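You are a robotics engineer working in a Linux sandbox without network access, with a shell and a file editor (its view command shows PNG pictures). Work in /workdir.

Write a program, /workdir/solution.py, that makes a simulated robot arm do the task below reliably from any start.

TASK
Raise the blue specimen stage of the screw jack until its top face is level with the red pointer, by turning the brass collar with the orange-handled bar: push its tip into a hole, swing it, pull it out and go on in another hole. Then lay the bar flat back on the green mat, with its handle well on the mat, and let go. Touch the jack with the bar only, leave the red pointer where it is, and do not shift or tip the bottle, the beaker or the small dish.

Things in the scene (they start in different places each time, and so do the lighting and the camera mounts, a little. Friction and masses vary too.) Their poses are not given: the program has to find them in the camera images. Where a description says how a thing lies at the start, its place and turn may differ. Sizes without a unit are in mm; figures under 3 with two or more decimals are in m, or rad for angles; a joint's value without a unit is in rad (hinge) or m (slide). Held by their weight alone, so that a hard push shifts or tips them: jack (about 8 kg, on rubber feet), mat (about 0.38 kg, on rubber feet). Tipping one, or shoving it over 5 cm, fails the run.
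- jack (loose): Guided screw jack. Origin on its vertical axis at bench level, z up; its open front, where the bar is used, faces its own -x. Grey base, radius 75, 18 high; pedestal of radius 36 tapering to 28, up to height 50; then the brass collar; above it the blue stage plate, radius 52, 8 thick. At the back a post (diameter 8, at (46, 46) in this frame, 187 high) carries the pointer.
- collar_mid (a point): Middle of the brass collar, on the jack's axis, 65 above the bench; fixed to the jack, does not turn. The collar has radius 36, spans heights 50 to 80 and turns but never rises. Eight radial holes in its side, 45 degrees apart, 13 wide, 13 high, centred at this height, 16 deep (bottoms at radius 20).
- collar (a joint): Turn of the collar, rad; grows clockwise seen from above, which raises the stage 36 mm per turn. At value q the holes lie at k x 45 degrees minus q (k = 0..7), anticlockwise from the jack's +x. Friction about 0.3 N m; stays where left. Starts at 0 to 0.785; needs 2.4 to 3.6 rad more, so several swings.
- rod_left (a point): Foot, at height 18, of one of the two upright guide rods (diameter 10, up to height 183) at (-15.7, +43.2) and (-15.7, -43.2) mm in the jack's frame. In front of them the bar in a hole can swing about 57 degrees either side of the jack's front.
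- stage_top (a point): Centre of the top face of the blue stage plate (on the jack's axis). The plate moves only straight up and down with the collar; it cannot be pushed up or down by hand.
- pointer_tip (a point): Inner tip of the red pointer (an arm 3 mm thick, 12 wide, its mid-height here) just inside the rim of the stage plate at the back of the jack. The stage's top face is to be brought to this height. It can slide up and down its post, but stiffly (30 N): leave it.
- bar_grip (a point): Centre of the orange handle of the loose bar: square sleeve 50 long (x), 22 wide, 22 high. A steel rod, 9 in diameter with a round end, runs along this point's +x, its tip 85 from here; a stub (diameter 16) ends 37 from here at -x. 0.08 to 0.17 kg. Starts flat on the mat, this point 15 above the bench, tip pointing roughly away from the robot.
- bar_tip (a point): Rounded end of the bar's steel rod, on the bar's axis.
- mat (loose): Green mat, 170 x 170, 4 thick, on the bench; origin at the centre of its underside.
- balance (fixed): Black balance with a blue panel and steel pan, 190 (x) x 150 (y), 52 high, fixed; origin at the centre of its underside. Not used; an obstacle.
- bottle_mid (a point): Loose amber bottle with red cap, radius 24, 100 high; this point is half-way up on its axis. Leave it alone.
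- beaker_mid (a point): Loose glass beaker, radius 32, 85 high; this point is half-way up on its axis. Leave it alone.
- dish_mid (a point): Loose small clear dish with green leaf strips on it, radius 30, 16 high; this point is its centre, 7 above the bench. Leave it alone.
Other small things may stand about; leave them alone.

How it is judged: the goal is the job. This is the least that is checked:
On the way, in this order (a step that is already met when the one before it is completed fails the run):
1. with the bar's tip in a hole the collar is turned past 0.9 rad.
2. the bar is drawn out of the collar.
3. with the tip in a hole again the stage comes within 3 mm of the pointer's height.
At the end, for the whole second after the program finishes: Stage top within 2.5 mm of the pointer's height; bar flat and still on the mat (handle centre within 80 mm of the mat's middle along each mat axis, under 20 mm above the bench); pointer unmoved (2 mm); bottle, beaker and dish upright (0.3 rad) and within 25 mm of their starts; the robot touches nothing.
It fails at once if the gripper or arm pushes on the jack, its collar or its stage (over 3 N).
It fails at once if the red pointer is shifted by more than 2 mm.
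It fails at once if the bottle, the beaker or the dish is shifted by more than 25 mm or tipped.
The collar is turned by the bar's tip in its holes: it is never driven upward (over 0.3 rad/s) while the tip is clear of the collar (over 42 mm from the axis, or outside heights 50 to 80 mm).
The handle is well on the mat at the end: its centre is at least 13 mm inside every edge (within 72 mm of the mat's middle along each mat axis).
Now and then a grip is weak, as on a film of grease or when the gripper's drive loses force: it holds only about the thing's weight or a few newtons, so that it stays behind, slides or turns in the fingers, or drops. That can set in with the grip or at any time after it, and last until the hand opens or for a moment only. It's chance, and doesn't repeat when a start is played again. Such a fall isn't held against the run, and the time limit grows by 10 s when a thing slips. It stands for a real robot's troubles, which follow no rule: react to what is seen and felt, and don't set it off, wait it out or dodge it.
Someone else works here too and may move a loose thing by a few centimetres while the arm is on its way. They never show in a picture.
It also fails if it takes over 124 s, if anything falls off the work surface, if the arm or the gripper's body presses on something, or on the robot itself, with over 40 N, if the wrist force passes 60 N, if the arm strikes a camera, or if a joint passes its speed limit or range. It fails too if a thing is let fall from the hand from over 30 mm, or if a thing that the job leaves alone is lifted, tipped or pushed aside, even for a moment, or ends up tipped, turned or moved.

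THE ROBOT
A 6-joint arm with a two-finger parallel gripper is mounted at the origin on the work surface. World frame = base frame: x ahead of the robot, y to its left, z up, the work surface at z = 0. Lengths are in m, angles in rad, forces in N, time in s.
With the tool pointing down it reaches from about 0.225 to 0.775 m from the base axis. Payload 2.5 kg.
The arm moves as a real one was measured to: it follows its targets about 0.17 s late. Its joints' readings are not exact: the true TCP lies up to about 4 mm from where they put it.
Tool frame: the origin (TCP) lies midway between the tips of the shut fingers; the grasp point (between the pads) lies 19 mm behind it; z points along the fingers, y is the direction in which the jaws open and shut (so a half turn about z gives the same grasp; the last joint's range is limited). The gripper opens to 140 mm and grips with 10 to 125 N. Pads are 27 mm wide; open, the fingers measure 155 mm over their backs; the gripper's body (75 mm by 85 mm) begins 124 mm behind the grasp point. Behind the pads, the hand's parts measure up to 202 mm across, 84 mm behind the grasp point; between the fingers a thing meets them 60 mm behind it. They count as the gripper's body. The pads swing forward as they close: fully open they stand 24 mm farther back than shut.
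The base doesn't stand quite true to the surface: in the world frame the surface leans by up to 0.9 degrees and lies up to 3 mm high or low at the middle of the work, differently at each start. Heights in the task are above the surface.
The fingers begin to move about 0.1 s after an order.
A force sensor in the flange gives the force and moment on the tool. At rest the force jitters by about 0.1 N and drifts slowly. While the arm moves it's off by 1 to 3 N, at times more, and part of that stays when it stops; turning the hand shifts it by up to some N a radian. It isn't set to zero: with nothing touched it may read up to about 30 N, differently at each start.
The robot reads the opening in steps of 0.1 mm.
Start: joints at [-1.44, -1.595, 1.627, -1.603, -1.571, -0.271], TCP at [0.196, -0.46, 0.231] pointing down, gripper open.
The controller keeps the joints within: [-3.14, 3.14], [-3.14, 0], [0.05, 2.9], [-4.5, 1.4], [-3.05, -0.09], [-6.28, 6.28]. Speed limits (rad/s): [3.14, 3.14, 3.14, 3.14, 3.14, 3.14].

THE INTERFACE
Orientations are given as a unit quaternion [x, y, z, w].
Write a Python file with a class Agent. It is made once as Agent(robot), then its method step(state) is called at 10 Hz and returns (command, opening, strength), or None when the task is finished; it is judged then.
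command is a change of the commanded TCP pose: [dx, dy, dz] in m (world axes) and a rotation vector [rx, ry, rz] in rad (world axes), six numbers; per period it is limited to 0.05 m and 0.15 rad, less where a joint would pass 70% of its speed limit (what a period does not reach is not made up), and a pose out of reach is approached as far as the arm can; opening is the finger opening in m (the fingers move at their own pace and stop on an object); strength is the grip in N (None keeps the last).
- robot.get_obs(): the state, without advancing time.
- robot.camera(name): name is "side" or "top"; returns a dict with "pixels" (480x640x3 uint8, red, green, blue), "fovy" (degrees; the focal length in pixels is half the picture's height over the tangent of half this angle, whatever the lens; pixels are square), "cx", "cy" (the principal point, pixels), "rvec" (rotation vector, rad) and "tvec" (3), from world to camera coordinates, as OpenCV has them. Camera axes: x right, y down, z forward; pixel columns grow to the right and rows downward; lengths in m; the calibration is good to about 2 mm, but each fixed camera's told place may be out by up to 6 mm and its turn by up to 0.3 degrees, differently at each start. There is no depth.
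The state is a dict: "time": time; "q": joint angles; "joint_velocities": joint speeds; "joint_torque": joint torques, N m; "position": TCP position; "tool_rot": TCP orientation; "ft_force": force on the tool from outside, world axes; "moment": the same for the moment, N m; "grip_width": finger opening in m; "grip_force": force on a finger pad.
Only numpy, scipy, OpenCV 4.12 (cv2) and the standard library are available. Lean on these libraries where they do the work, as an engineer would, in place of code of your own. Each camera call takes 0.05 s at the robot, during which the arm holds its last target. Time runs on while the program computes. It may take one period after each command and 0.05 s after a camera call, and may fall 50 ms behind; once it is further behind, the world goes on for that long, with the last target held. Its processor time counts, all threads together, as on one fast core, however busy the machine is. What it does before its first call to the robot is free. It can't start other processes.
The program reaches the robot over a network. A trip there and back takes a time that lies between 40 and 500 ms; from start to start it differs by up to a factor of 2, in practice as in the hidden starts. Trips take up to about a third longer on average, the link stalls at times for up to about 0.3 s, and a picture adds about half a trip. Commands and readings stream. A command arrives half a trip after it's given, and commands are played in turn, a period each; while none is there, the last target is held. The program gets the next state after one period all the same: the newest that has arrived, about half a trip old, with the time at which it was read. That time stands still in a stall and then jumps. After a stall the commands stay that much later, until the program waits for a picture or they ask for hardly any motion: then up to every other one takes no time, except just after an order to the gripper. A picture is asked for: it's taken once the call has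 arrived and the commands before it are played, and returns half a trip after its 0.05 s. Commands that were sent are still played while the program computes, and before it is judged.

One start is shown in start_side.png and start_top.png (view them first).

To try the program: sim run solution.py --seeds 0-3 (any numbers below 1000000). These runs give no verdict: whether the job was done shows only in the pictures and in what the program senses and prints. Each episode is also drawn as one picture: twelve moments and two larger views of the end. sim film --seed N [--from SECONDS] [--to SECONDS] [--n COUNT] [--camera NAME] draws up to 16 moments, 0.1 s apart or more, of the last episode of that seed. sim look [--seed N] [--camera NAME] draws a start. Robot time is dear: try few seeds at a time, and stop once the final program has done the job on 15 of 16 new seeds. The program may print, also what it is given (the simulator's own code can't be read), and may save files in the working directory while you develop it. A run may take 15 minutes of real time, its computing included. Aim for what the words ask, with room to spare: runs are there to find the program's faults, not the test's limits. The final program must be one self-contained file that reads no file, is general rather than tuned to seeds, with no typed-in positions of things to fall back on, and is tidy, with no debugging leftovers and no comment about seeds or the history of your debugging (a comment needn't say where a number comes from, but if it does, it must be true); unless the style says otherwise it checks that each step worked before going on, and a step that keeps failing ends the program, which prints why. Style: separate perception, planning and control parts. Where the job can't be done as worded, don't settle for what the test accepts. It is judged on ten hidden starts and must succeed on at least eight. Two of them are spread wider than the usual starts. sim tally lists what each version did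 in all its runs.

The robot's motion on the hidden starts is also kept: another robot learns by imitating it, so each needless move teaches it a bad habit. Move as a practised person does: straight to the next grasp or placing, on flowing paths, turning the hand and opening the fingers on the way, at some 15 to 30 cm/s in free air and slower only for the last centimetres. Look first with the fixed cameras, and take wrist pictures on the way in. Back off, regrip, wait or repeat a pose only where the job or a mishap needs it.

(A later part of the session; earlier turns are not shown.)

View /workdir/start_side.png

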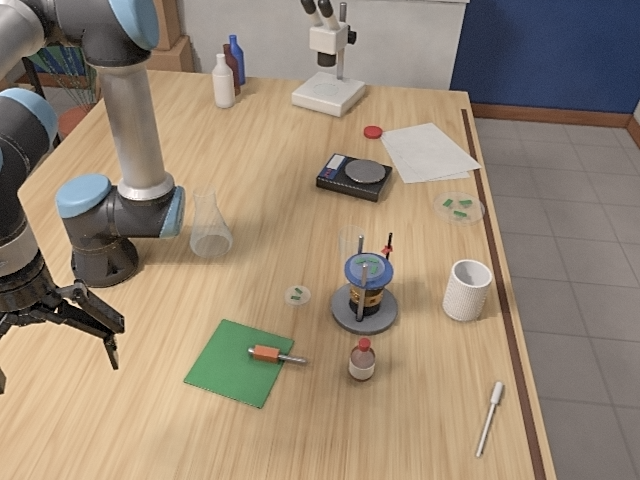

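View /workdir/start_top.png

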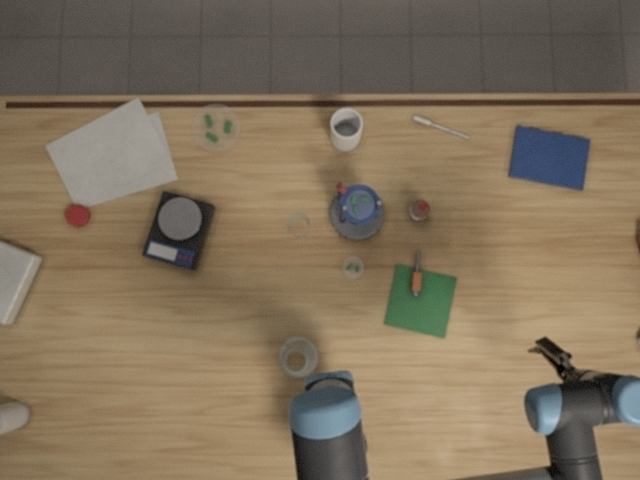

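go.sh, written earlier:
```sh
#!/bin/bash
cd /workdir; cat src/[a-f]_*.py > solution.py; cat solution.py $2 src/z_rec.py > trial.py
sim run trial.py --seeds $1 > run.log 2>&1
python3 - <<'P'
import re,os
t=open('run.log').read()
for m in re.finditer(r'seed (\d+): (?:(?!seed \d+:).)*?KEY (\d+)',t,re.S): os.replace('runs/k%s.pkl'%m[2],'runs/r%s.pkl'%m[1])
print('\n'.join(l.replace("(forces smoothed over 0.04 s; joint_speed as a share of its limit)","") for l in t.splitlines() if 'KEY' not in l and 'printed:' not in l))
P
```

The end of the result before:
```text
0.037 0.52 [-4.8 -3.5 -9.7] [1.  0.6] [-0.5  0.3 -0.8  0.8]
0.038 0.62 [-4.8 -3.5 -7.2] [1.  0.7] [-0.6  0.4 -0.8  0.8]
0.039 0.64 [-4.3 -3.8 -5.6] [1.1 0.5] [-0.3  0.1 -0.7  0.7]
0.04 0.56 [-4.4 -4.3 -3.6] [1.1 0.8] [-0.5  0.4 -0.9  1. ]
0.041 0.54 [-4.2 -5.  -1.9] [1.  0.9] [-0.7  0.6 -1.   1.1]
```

```bash
cd /workdir && cat go.sh && wc -l src/* && cat src/a_head.py src/b_vision.py
```

```bash
cd /workdir && cat src/c_models.py
```

```bash
cd /workdir && cat src/d_plan.py src/e_control.py
```

```bash
cd /workdir && cat src/f_task.py src/z_rec.py; cat dev.py ov.py lg.py t19.py
```

```text
#!/bin/bash
cd /workdir; cat src/[a-f]_*.py > solution.py; cat solution.py $2 src/z_rec.py > trial.py
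sim run trial.py --seeds $1 > run.log 2>&1
python3 - <<'P'
import re,os
t=open('run.log').read()
for m in re.finditer(r'seed (\d+): (?:(?!seed \d+:).)*?KEY (\d+)',t,re.S): os.replace('runs/k%s.pkl'%m[2],'runs/r%s.pkl'%m[1])
print('\n'.join(l.replace("(forces smoothed over 0.04 s; joint_speed as a share of its limit)","") for l in t.splitlines() if 'KEY' not in l and 'printed:' not in l))
P
   92 src/a_head.py
  307 src/b_vision.py
  370 src/c_models.py
  240 src/d_plan.py
  110 src/e_control.py
  224 src/f_task.py
   42 src/z_rec.py
 1385 total
"""Raise the stage of a screw jack to its pointer with a loose bar, then put the bar back.

Perception  fits solid models of the things, and of the robot's own hand, to the edges in the
            two fixed cameras' pictures.  The hand in the picture ties the cameras to the arm.
Planning    chooses holes, strokes and paths.
Control     streams the paths to the arm, watching force and grip.
Task        runs the steps in order, checks each and recovers from a slipped or lost bar.

Lengths are in m and angles in rad.  Poses are 4x4 matrices.
"""
from collections import deque, namedtuple
from math import cos, sin

import cv2
import numpy as np
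from scipy.interpolate import BSpline
from scipy.optimize import approx_fprime, least_squares
from scipy.spatial.transform import Rotation

# ======================================================================================
# Geometry
# ======================================================================================

UP = np.array([0.0, 0.0, 1.0])
PERIOD = 0.1

COLLAR_HEIGHT, COLLAR_RADIUS = 0.065, 0.036
HOLE_PITCH, HOLE_WIDTH = np.pi / 4, 0.013
LEAD = 0.036 / (2 * np.pi)      # rise of the stage per rad of the collar
BAR_TIP, BAR_STUB, HANDLE_HALF = 0.085, 0.037, 0.011
MAT_HALF, MAT_THICKNESS = 0.085, 0.004
PAD_HALF = 0.0135

# A grip is the TCP's place along and above the bar's axis and the hand's backward lean.
# Leaning back keeps the wrist clear of the jack and lets the top camera see the bar.
GRIP = np.array([0.003, -0.002, np.radians(20)])


class Failure(Exception):
    """The job cannot go on."""


def pose(position=(0, 0, 0), yaw=0.0, pitch=0.0, roll=0.0):
    """A frame turned about z, then its own y (positive dips its x axis), then its own x."""
    cy, sy, cp, sp, cr, sr = cos(yaw), sin(yaw), cos(pitch), sin(pitch), cos(roll), sin(roll)
    return np.array([[cy * cp, cy * sp * sr - sy * cr, cy * sp * cr + sy * sr, position[0]],
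                     [sy * cp, sy * sp * sr + cy * cr, sy * sp * cr - cy * sr, position[1]],
                     [-sp, cp * sr, cp * cr, position[2]],
                     [0.0, 0.0, 0.0, 1.0]])


def tool_pose(state):
    frame = pose(state["position"])
    frame[:3, :3] = Rotation.from_quat(np.array(state["tool_rot"])).as_matrix()
    return frame


def carry(frame, points):
    """Points given in a frame (or a stack of frames), in world coordinates."""
    return points @ np.swapaxes(frame[..., :3, :3], -1, -2) + frame[..., None, :3, 3]


def shifted(frame, offset):
    moved = frame.copy()
    moved[:3, 3] += offset
    return moved


def heading_of(vector):
    return np.arctan2(vector[1], vector[0])


def along(heading):
    return np.array([np.cos(heading), np.sin(heading), 0.0])


def wrap(angle, period=2 * np.pi):
    return (angle + period / 2) % period - period / 2


def unit(vectors):
    return vectors / np.maximum(np.linalg.norm(vectors, axis=-1, keepdims=True), 1e-12)


def tool_in_bar(grip):
    return pose((grip[0], 0, grip[1]), pitch=-grip[2], roll=np.pi)


def bar_in_tool(grip):
    return np.linalg.inv(tool_in_bar(grip))


# ======================================================================================
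# Perception: pictures, solid models and fitting
# ======================================================================================

LINEAR_LIGHT = ((np.arange(256) / 255) ** 2.2).astype(np.float32)
COLOUR_BOOST = (2.5 * np.eye(3) - 0.5).astype(np.float32)    # favours changes of hue over shading
HUE_ONLY = (2.5 * np.eye(3) - 2.5 / 3).astype(np.float32)
EDGE_SPACING = 0.003


class View:
    """One picture with its calibration and the hand's pose at that moment."""

    def __init__(self, name, shot, state):
        self.name, self.tool = name, tool_pose(state)
        self.opening, self.last_joint = state["grip_width"], state["q"][5]
        pixels = shot["pixels"]
        self.size = np.array(pixels.shape[1::-1])
        self.focal = self.size[1] / 2 / np.tan(np.radians(shot["fovy"]) / 2)
        self.centre = np.array([shot["cx"], shot["cy"]])
        self.rotation = Rotation.from_rotvec(np.array(shot["rvec"])).as_matrix()
        self.offset = np.array(shot["tvec"], float)
        self.eye = -self.rotation.T @ self.offset
        self.light = LINEAR_LIGHT[pixels]
        self.log = np.log(pixels.astype(np.float32) + 8)

        # Colours as ratios to the bench's, which cancels the tint and strength of the light.
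        spots = self.project(bench_grid(0.0, 0.02)).reshape(-1, 2)
        red, green, blue = cv2.split(self.log - np.median(self.sample(self.log, spots), axis=0))
        warm, yellow = red - green, green - blue
        self.tints = {
            "dark": np.clip(-np.maximum(red, green), 0, 0.8),
            "grey": np.clip(-(warm + yellow) / 0.25, 0, 1),
            "pale": blue - red,
            "blue": np.clip(-(warm + yellow + 0.35) / 0.25, 0, 1),
            "green": np.clip(np.minimum(-warm - 0.2, yellow + 0.2) / 0.15, 0, 1),
            "orange": np.clip(np.minimum((warm - 0.06) / 0.15, (yellow + 0.1) / 0.1), 0, 1),
            "red": np.clip((warm - yellow - 0.15) / 0.3, 0, 1) * (warm > 0),
        }
        if name == "top":
            # This camera blurs edges into the shadows beside them.  Shadows have the bench's
            # own colour, so most of that colour is taken out.
            bench = unit(np.median(self.sample(self.light, spots), axis=0))
            smooth = cv2.GaussianBlur(self.light, (0, 0), 0.7)
            self.log = cv2.GaussianBlur(self.log, (0, 0), 0.7)
            self.signal = cv2.transform(smooth, 5 * (np.eye(3) - 0.9 * np.outer(bench, bench)))
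        else:
            self.signal = self.light
        self.colours = cv2.transform(self.log, COLOUR_BOOST)
        self.hues = cv2.transform(self.log, HUE_ONLY)

    def project(self, points, error=None):
        """Pixels of world points; error is the camera's sideways shift (2) and turn (2)."""
        local = points @ self.rotation.T + self.offset
        if error is None:
            return self.focal * local[..., :2] / local[..., 2:] + self.centre
        return self.focal * ((local[..., :2] + error[:2]) / local[..., 2:] + error[2:]) + self.centre

    def shows(self, pixels, margin=3):
        return ((pixels > margin) & (pixels < self.size - 1 - margin)).all(axis=-1)

    @staticmethod
    def sample(image, pixels, method=cv2.INTER_LINEAR):
        if pixels.size == 0:
            return np.zeros(pixels.shape[:-1] + image.shape[2:], image.dtype)
        grid = pixels.astype(np.float32).reshape(-1, pixels.shape[-2], 2)
        values = cv2.remap(image, grid, None, method, borderMode=cv2.BORDER_REPLICATE)
        return values.reshape(pixels.shape[:-1] + image.shape[2:])

    def edge_score(self, pixels, normals, model):
        """How well outlines (..., n, 2) lie on edges, and enclose the model's tint, summed over their points."""
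        span = 0.7 if self.name == "side" else 1.2
        image = self.hues if model.shadowed else self.colours
        inner, outer = (self.sample(image, pixels + k * normals) for k in (-span, span))
        contrast = np.sqrt(np.linalg.norm(inner - outer, axis=-1))
        if model.tint:
            inner, outer = (self.sample(self.tints[model.tint], pixels + k * normals) for k in (-1.2, 1.2))
            contrast += inner - outer
        return (contrast * self.shows(pixels)).sum(axis=-1)

    def nearest_edges(self, pixels, normals, model, reach=1.5):
        """How far outside an outline the picture's edges lie, in pixels, and a weight for each."""
        half, taps = (2, (-1, 0, 1)) if self.name == "side" else (5, (-2.25, -0.75, 0.75, 2.25))
        steps = 0.25 * np.arange(-4 * reach - half - 1, 4 * reach + half + 2)
        lines = pixels[:, None] + steps[:, None] * normals[:, None]
        tangents = normals[:, None, ::-1] * (1, -1)
        image = self.hues if model.shadowed else self.signal
        profile = np.mean([self.sample(image, lines + k * tangents, cv2.INTER_CUBIC) for k in taps], axis=0)
        if not model.shadowed:
            profile /= np.sqrt(np.maximum(self.sample(self.light, lines).mean(axis=(1, 2), keepdims=True), 0.01))
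        slope = np.linalg.norm(profile[:, 2 * half:] - profile[:, :-2 * half], axis=-1)
        before, middle, after, steps = slope[:, :-2], slope[:, 1:-1], slope[:, 2:], steps[half + 1:-half - 1]
        merit = ((middle >= before) & (middle > after)) * np.sqrt(middle) * np.exp(-(steps / reach) ** 2)
        best = np.arange(len(pixels)), merit.argmax(axis=1)
        bend = np.minimum(before[best] - 2 * middle[best] + after[best], -1e-6)
        offsets = steps[best[1]] + np.clip(0.125 * (before[best] - after[best]) / bend, -0.25, 0.25)
        weights = np.clip(middle[best] / 0.2, 0, 1) * (merit[best] > 0)
        return offsets, weights * self.shows(pixels)


GRID_STEP = 0.003


def bench_grid(height, step=GRID_STEP, x=(0.18, 0.82), y=(-0.66, 0.66)):
    """A level grid of points, by default over all of the bench that the arm works on."""
    return np.stack(np.meshgrid(np.arange(*x, step), np.arange(*y, step), [height], indexing="ij"), -1)[:, :, 0]


def ring_mean(plan, inner, outer):
    """The mean of a bench-grid map over a ring round each of its points."""
    count = int(outer / GRID_STEP) + 1
    radius = GRID_STEP * np.hypot(*np.mgrid[-count:count + 1, -count:count + 1])
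    kernel = ((radius >= inner) & (radius < outer)).astype(np.float32)
    return cv2.filter2D(plan, -1, kernel / kernel.sum())


def peak(grid, score):
    index = np.unravel_index(score.argmax(), score.shape)
    return grid[index], score[index]


def segment(start, end):
    count = max(int(np.linalg.norm(end - start) / EDGE_SPACING), 2)
    share = (np.arange(count)[:, None] + 0.5) / count
    return start + share * (end - start), np.tile(unit(end - start), (count, 1))


def ray_span(start, direction, low, high):
    """Where rays enter and leave the slab between two coordinates."""
    direction = np.where(np.abs(direction) < 1e-9, 1e-9, direction)
    first, second = (low - start) / direction, (high - start) / direction
    return np.minimum(first, second), np.maximum(first, second)


class Box:
    """An axis-aligned box.  One without edges only hides other things."""

    def __init__(self, x, y, z, edges=True):
        self.low, self.high = np.sort([x, y, z], axis=1).T
        self.middle, self.edges = (self.low + self.high) / 2, edges

    def outline(self, eye):
        corners = np.array([self.low, self.high])
        facing = np.array([eye < self.low, eye > self.high])
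        for a, b, c in ((0, 1, 2), (1, 2, 0), (2, 0, 1)):
            for i, j in np.ndindex(2, 2):
                if facing[i, b] != facing[j, c] and abs(unit(eye - self.middle)[a]) < 0.9:
                    ends = corners.copy()
                    ends[:, b], ends[:, c] = corners[i, b], corners[j, c]
                    yield segment(*ends)

    def blocks(self, starts, directions, margin):
        enter, leave = ray_span(starts, directions, self.low - margin, self.high + margin)
        return np.maximum(enter.max(axis=1), 0) < leave.min(axis=1)


class Cylinder:
    """A cylinder along a frame axis.

    Edges lists those in use: its "sides", the outlines of its "low" and "high" rims, and
    the "lip", which is the near half of the high rim.
    """

    def __init__(self, radius, span, centre=(0, 0), axis=2, edges="sides low high", bevel=0.0):
        self.radius, self.span, self.centre = radius, span, np.array(centre, float)
        self.edges, self.inset = edges, 0.3 * bevel
        self.axes = np.roll(np.eye(3), 2 - axis, axis=0)
        self.middle = np.r_[centre, np.mean(span)] @ self.axes

    def outline(self, eye):
        eye = self.axes @ eye
        towards = heading_of(eye[:2] - self.centre)
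        middle = np.r_[self.centre, 0]
        if "sides" in self.edges:
            for side in (-1, 1):
                foot = middle + self.radius * along(towards + side * np.pi / 2)
                yield [part @ self.axes for part in segment(foot + self.span[0] * UP, foot + self.span[1] * UP)]
        for rim, level, outward in (("low", self.span[0], -1), ("high", self.span[1], 1), ("lip", self.span[1], 1)):
            if rim in self.edges:
                half = 1.0 if rim == "lip" else 1.45
                angles = towards + np.linspace(-half, half, int(2 * half * self.radius / EDGE_SPACING))
                angles += np.pi * (rim != "lip" and (eye[2] - level) * outward > 0)
                radial = np.c_[np.cos(angles), np.sin(angles), 0 * angles]
                points = middle + (self.radius - self.inset) * radial + (level - outward * self.inset) * UP
                yield points @ self.axes, np.cross(UP, radial) @ self.axes

    def blocks(self, starts, directions, margin):
        starts, directions = starts @ self.axes.T, directions @ self.axes.T
        enter, leave = ray_span(starts[:, 2], directions[:, 2], self.span[0] - margin, self.span[1] + margin)
        enter = np.maximum(enter, 0)
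        starts, directions = starts[:, :2] - self.centre, directions[:, :2]
        closest = -(starts * directions).sum(axis=1) / np.maximum((directions ** 2).sum(axis=1), 1e-12)
        closest = np.clip(closest, enter, np.maximum(enter, leave))[:, None]
        return (enter < leave) & (np.linalg.norm(starts + closest * directions, axis=1) < self.radius + margin)


# A rigid model: solids(view) lists its solids, place(scene, view) gives its pose and tint names
# its colour.  Edges of other things are not trusted close to a model with a wide berth.
# A model that lies next to its own shadow is found by hue alone.
# A scene is a dict of the numbers that place all the models and correct the two cameras.
Model = namedtuple("Model", "solids place tint wide_berth shadowed", defaults=(None, True, False))


def hidden_by(model, points, view, scene):
    """For each solid of a model, the world points that it hides or all but hides."""
    lead, margin = (0.004, 0.0015) if view.name == "side" else (0.012, 0.006)
    margin *= model.wide_berth
    rays = unit(view.eye - points)
    inverse = np.linalg.inv(model.place(scene, view))
    starts, directions = carry(inverse, points + lead * rays), rays @ inverse[:3, :3].T
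    return [solid.blocks(starts, directions, margin) for solid in model.solids(view)]


class Outline:
    """The edge points of a model that one camera can see past the given models."""

    def __init__(self, model, view, scene, blockers=(), only=slice(None)):
        self.model, self.view = model, view
        frame = model.place(scene, view)
        eye = np.linalg.solve(frame, np.r_[view.eye, 1])[:3]
        pieces = [(points, tangents, np.tile(solid.middle, (len(points), 1)), np.full(len(points), index))
                  for index, solid in list(enumerate(model.solids(view)))[only] if solid.edges
                  for points, tangents in solid.outline(eye)]
        points, tangents, middles, owners = (np.concatenate(part) for part in zip(*pieces))

        world = carry(frame, points)
        seen = np.ones(len(points), bool)
        for other in {model, *blockers}:
            for index, hidden in enumerate(hidden_by(other, world, view, scene)):
                seen &= ~hidden | ((owners == index) & (other is model))
        self.points, self.tangents, self.middles = points[seen], tangents[seen], middles[seen]

    def pixels(self, scene):
        return self.view.project(carry(self.model.place(scene, self.view), self.points), scene[self.view.name])

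    def drawn(self, scene, frames=None):
        """Pixels and outward normals, at the scene's pose or at a stack of poses."""
        frames = self.model.place(scene, self.view) if frames is None else frames
        pixels, ahead, middles = (self.view.project(carry(frames, points), scene[self.view.name])
                                  for points in (self.points, self.points + 1e-4 * self.tangents, self.middles))
        normals = unit(ahead - pixels)[..., ::-1] * (1, -1)
        return pixels, normals * np.sign((normals * (pixels - middles)).sum(axis=-1, keepdims=True))

    def best_shift(self, scene, reach):
        """The shift in pixels that lays the outline best on the picture; smaller ones are favoured."""
        pixels, normals = self.drawn(scene)
        shift = np.zeros(2)
        for count, step in ((reach, 1), (2, 1 / 3)):
            shifts = shift + step * np.mgrid[-count:count + 1, -count:count + 1].reshape(2, -1).T
            scores = self.view.edge_score(pixels + shifts[:, None], normals, self.model) / max(len(pixels), 1)
            shift, _ = peak(shifts, scores - 0.01 * np.linalg.norm(shifts, axis=1))
        return shift

    def score_at(self, scene, shift):
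        pixels, normals = self.drawn(scene)
        return self.view.edge_score(pixels + shift, normals, self.model)

    def scores(self, scene, key, values):
        """The outline's score for each of several values of one entry of the scene."""
        frames = np.array([self.model.place({**scene, key: value}, self.view) for value in values])
        return self.view.edge_score(*self.drawn(scene, frames), self.model)

    def match(self, scene, reach):
        """Finds the outline in the picture on its own, and returns a function that gives a scene's misses."""
        pixels, normals = self.drawn(scene)
        pixels = pixels + self.best_shift(scene, reach)
        offsets, weights = self.view.nearest_edges(pixels, normals, self.model)
        targets = pixels + offsets[:, None] * normals
        self.support = np.sum((np.abs(offsets) < 0.8) & (weights > 0.3)) / max(len(offsets), 15)
        weights = 1.5 * weights / np.sqrt(1 + (offsets / 0.5) ** 2)
        return lambda trial: weights * ((self.pixels(trial) - targets) * normals).sum(axis=1)


def fit(scene, priors, sightings, blockers, reach=4):
    """Adjusts scene entries until the outlines of the sighted (model, view) pairs meet the edges.

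    priors maps each entry to adjust to its expected value and spread.  Returns, for each
    sighting, the share of its outline that has an edge under it.
    """
    sizes = [np.size(scene[key]) for key in priors]
    expected, spread = (np.concatenate([np.broadcast_to(prior[i], size) for prior, size in zip(priors.values(), sizes)])
                        for i in (0, 1))
    ends = np.cumsum(sizes)

    def unpack(scaled):
        values = expected + scaled * spread
        return {**scene, **{key: values[end - size:end] if size > 1 else values[end - 1]
                            for key, size, end in zip(priors, sizes, ends)}}

    def residuals(scaled):
        trial = unpack(scaled)
        return np.concatenate([scaled, *(misses(trial) for misses in matches)])

    scaled = (np.hstack([scene[key] for key in priors]) - expected) / spread
    for attempt, search in enumerate((reach, 2, 1, 1, 1, 1)):
        if attempt < 2:
            outlines = [Outline(model, view, scene, blockers) for model, view in sightings]
        matches = [outline.match(scene, search) for outline in outlines]
        slopes = approx_fprime(scaled, residuals, 1e-3)
        step = np.linalg.lstsq(slopes, -residuals(scaled), rcond=None)[0]
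        scaled = scaled + step
        scene.update(unpack(scaled))
        if attempt and np.abs(slopes[len(scaled):] @ step).max(initial=0) < 0.2:
            break
    return [outline.support for outline in outlines]
```

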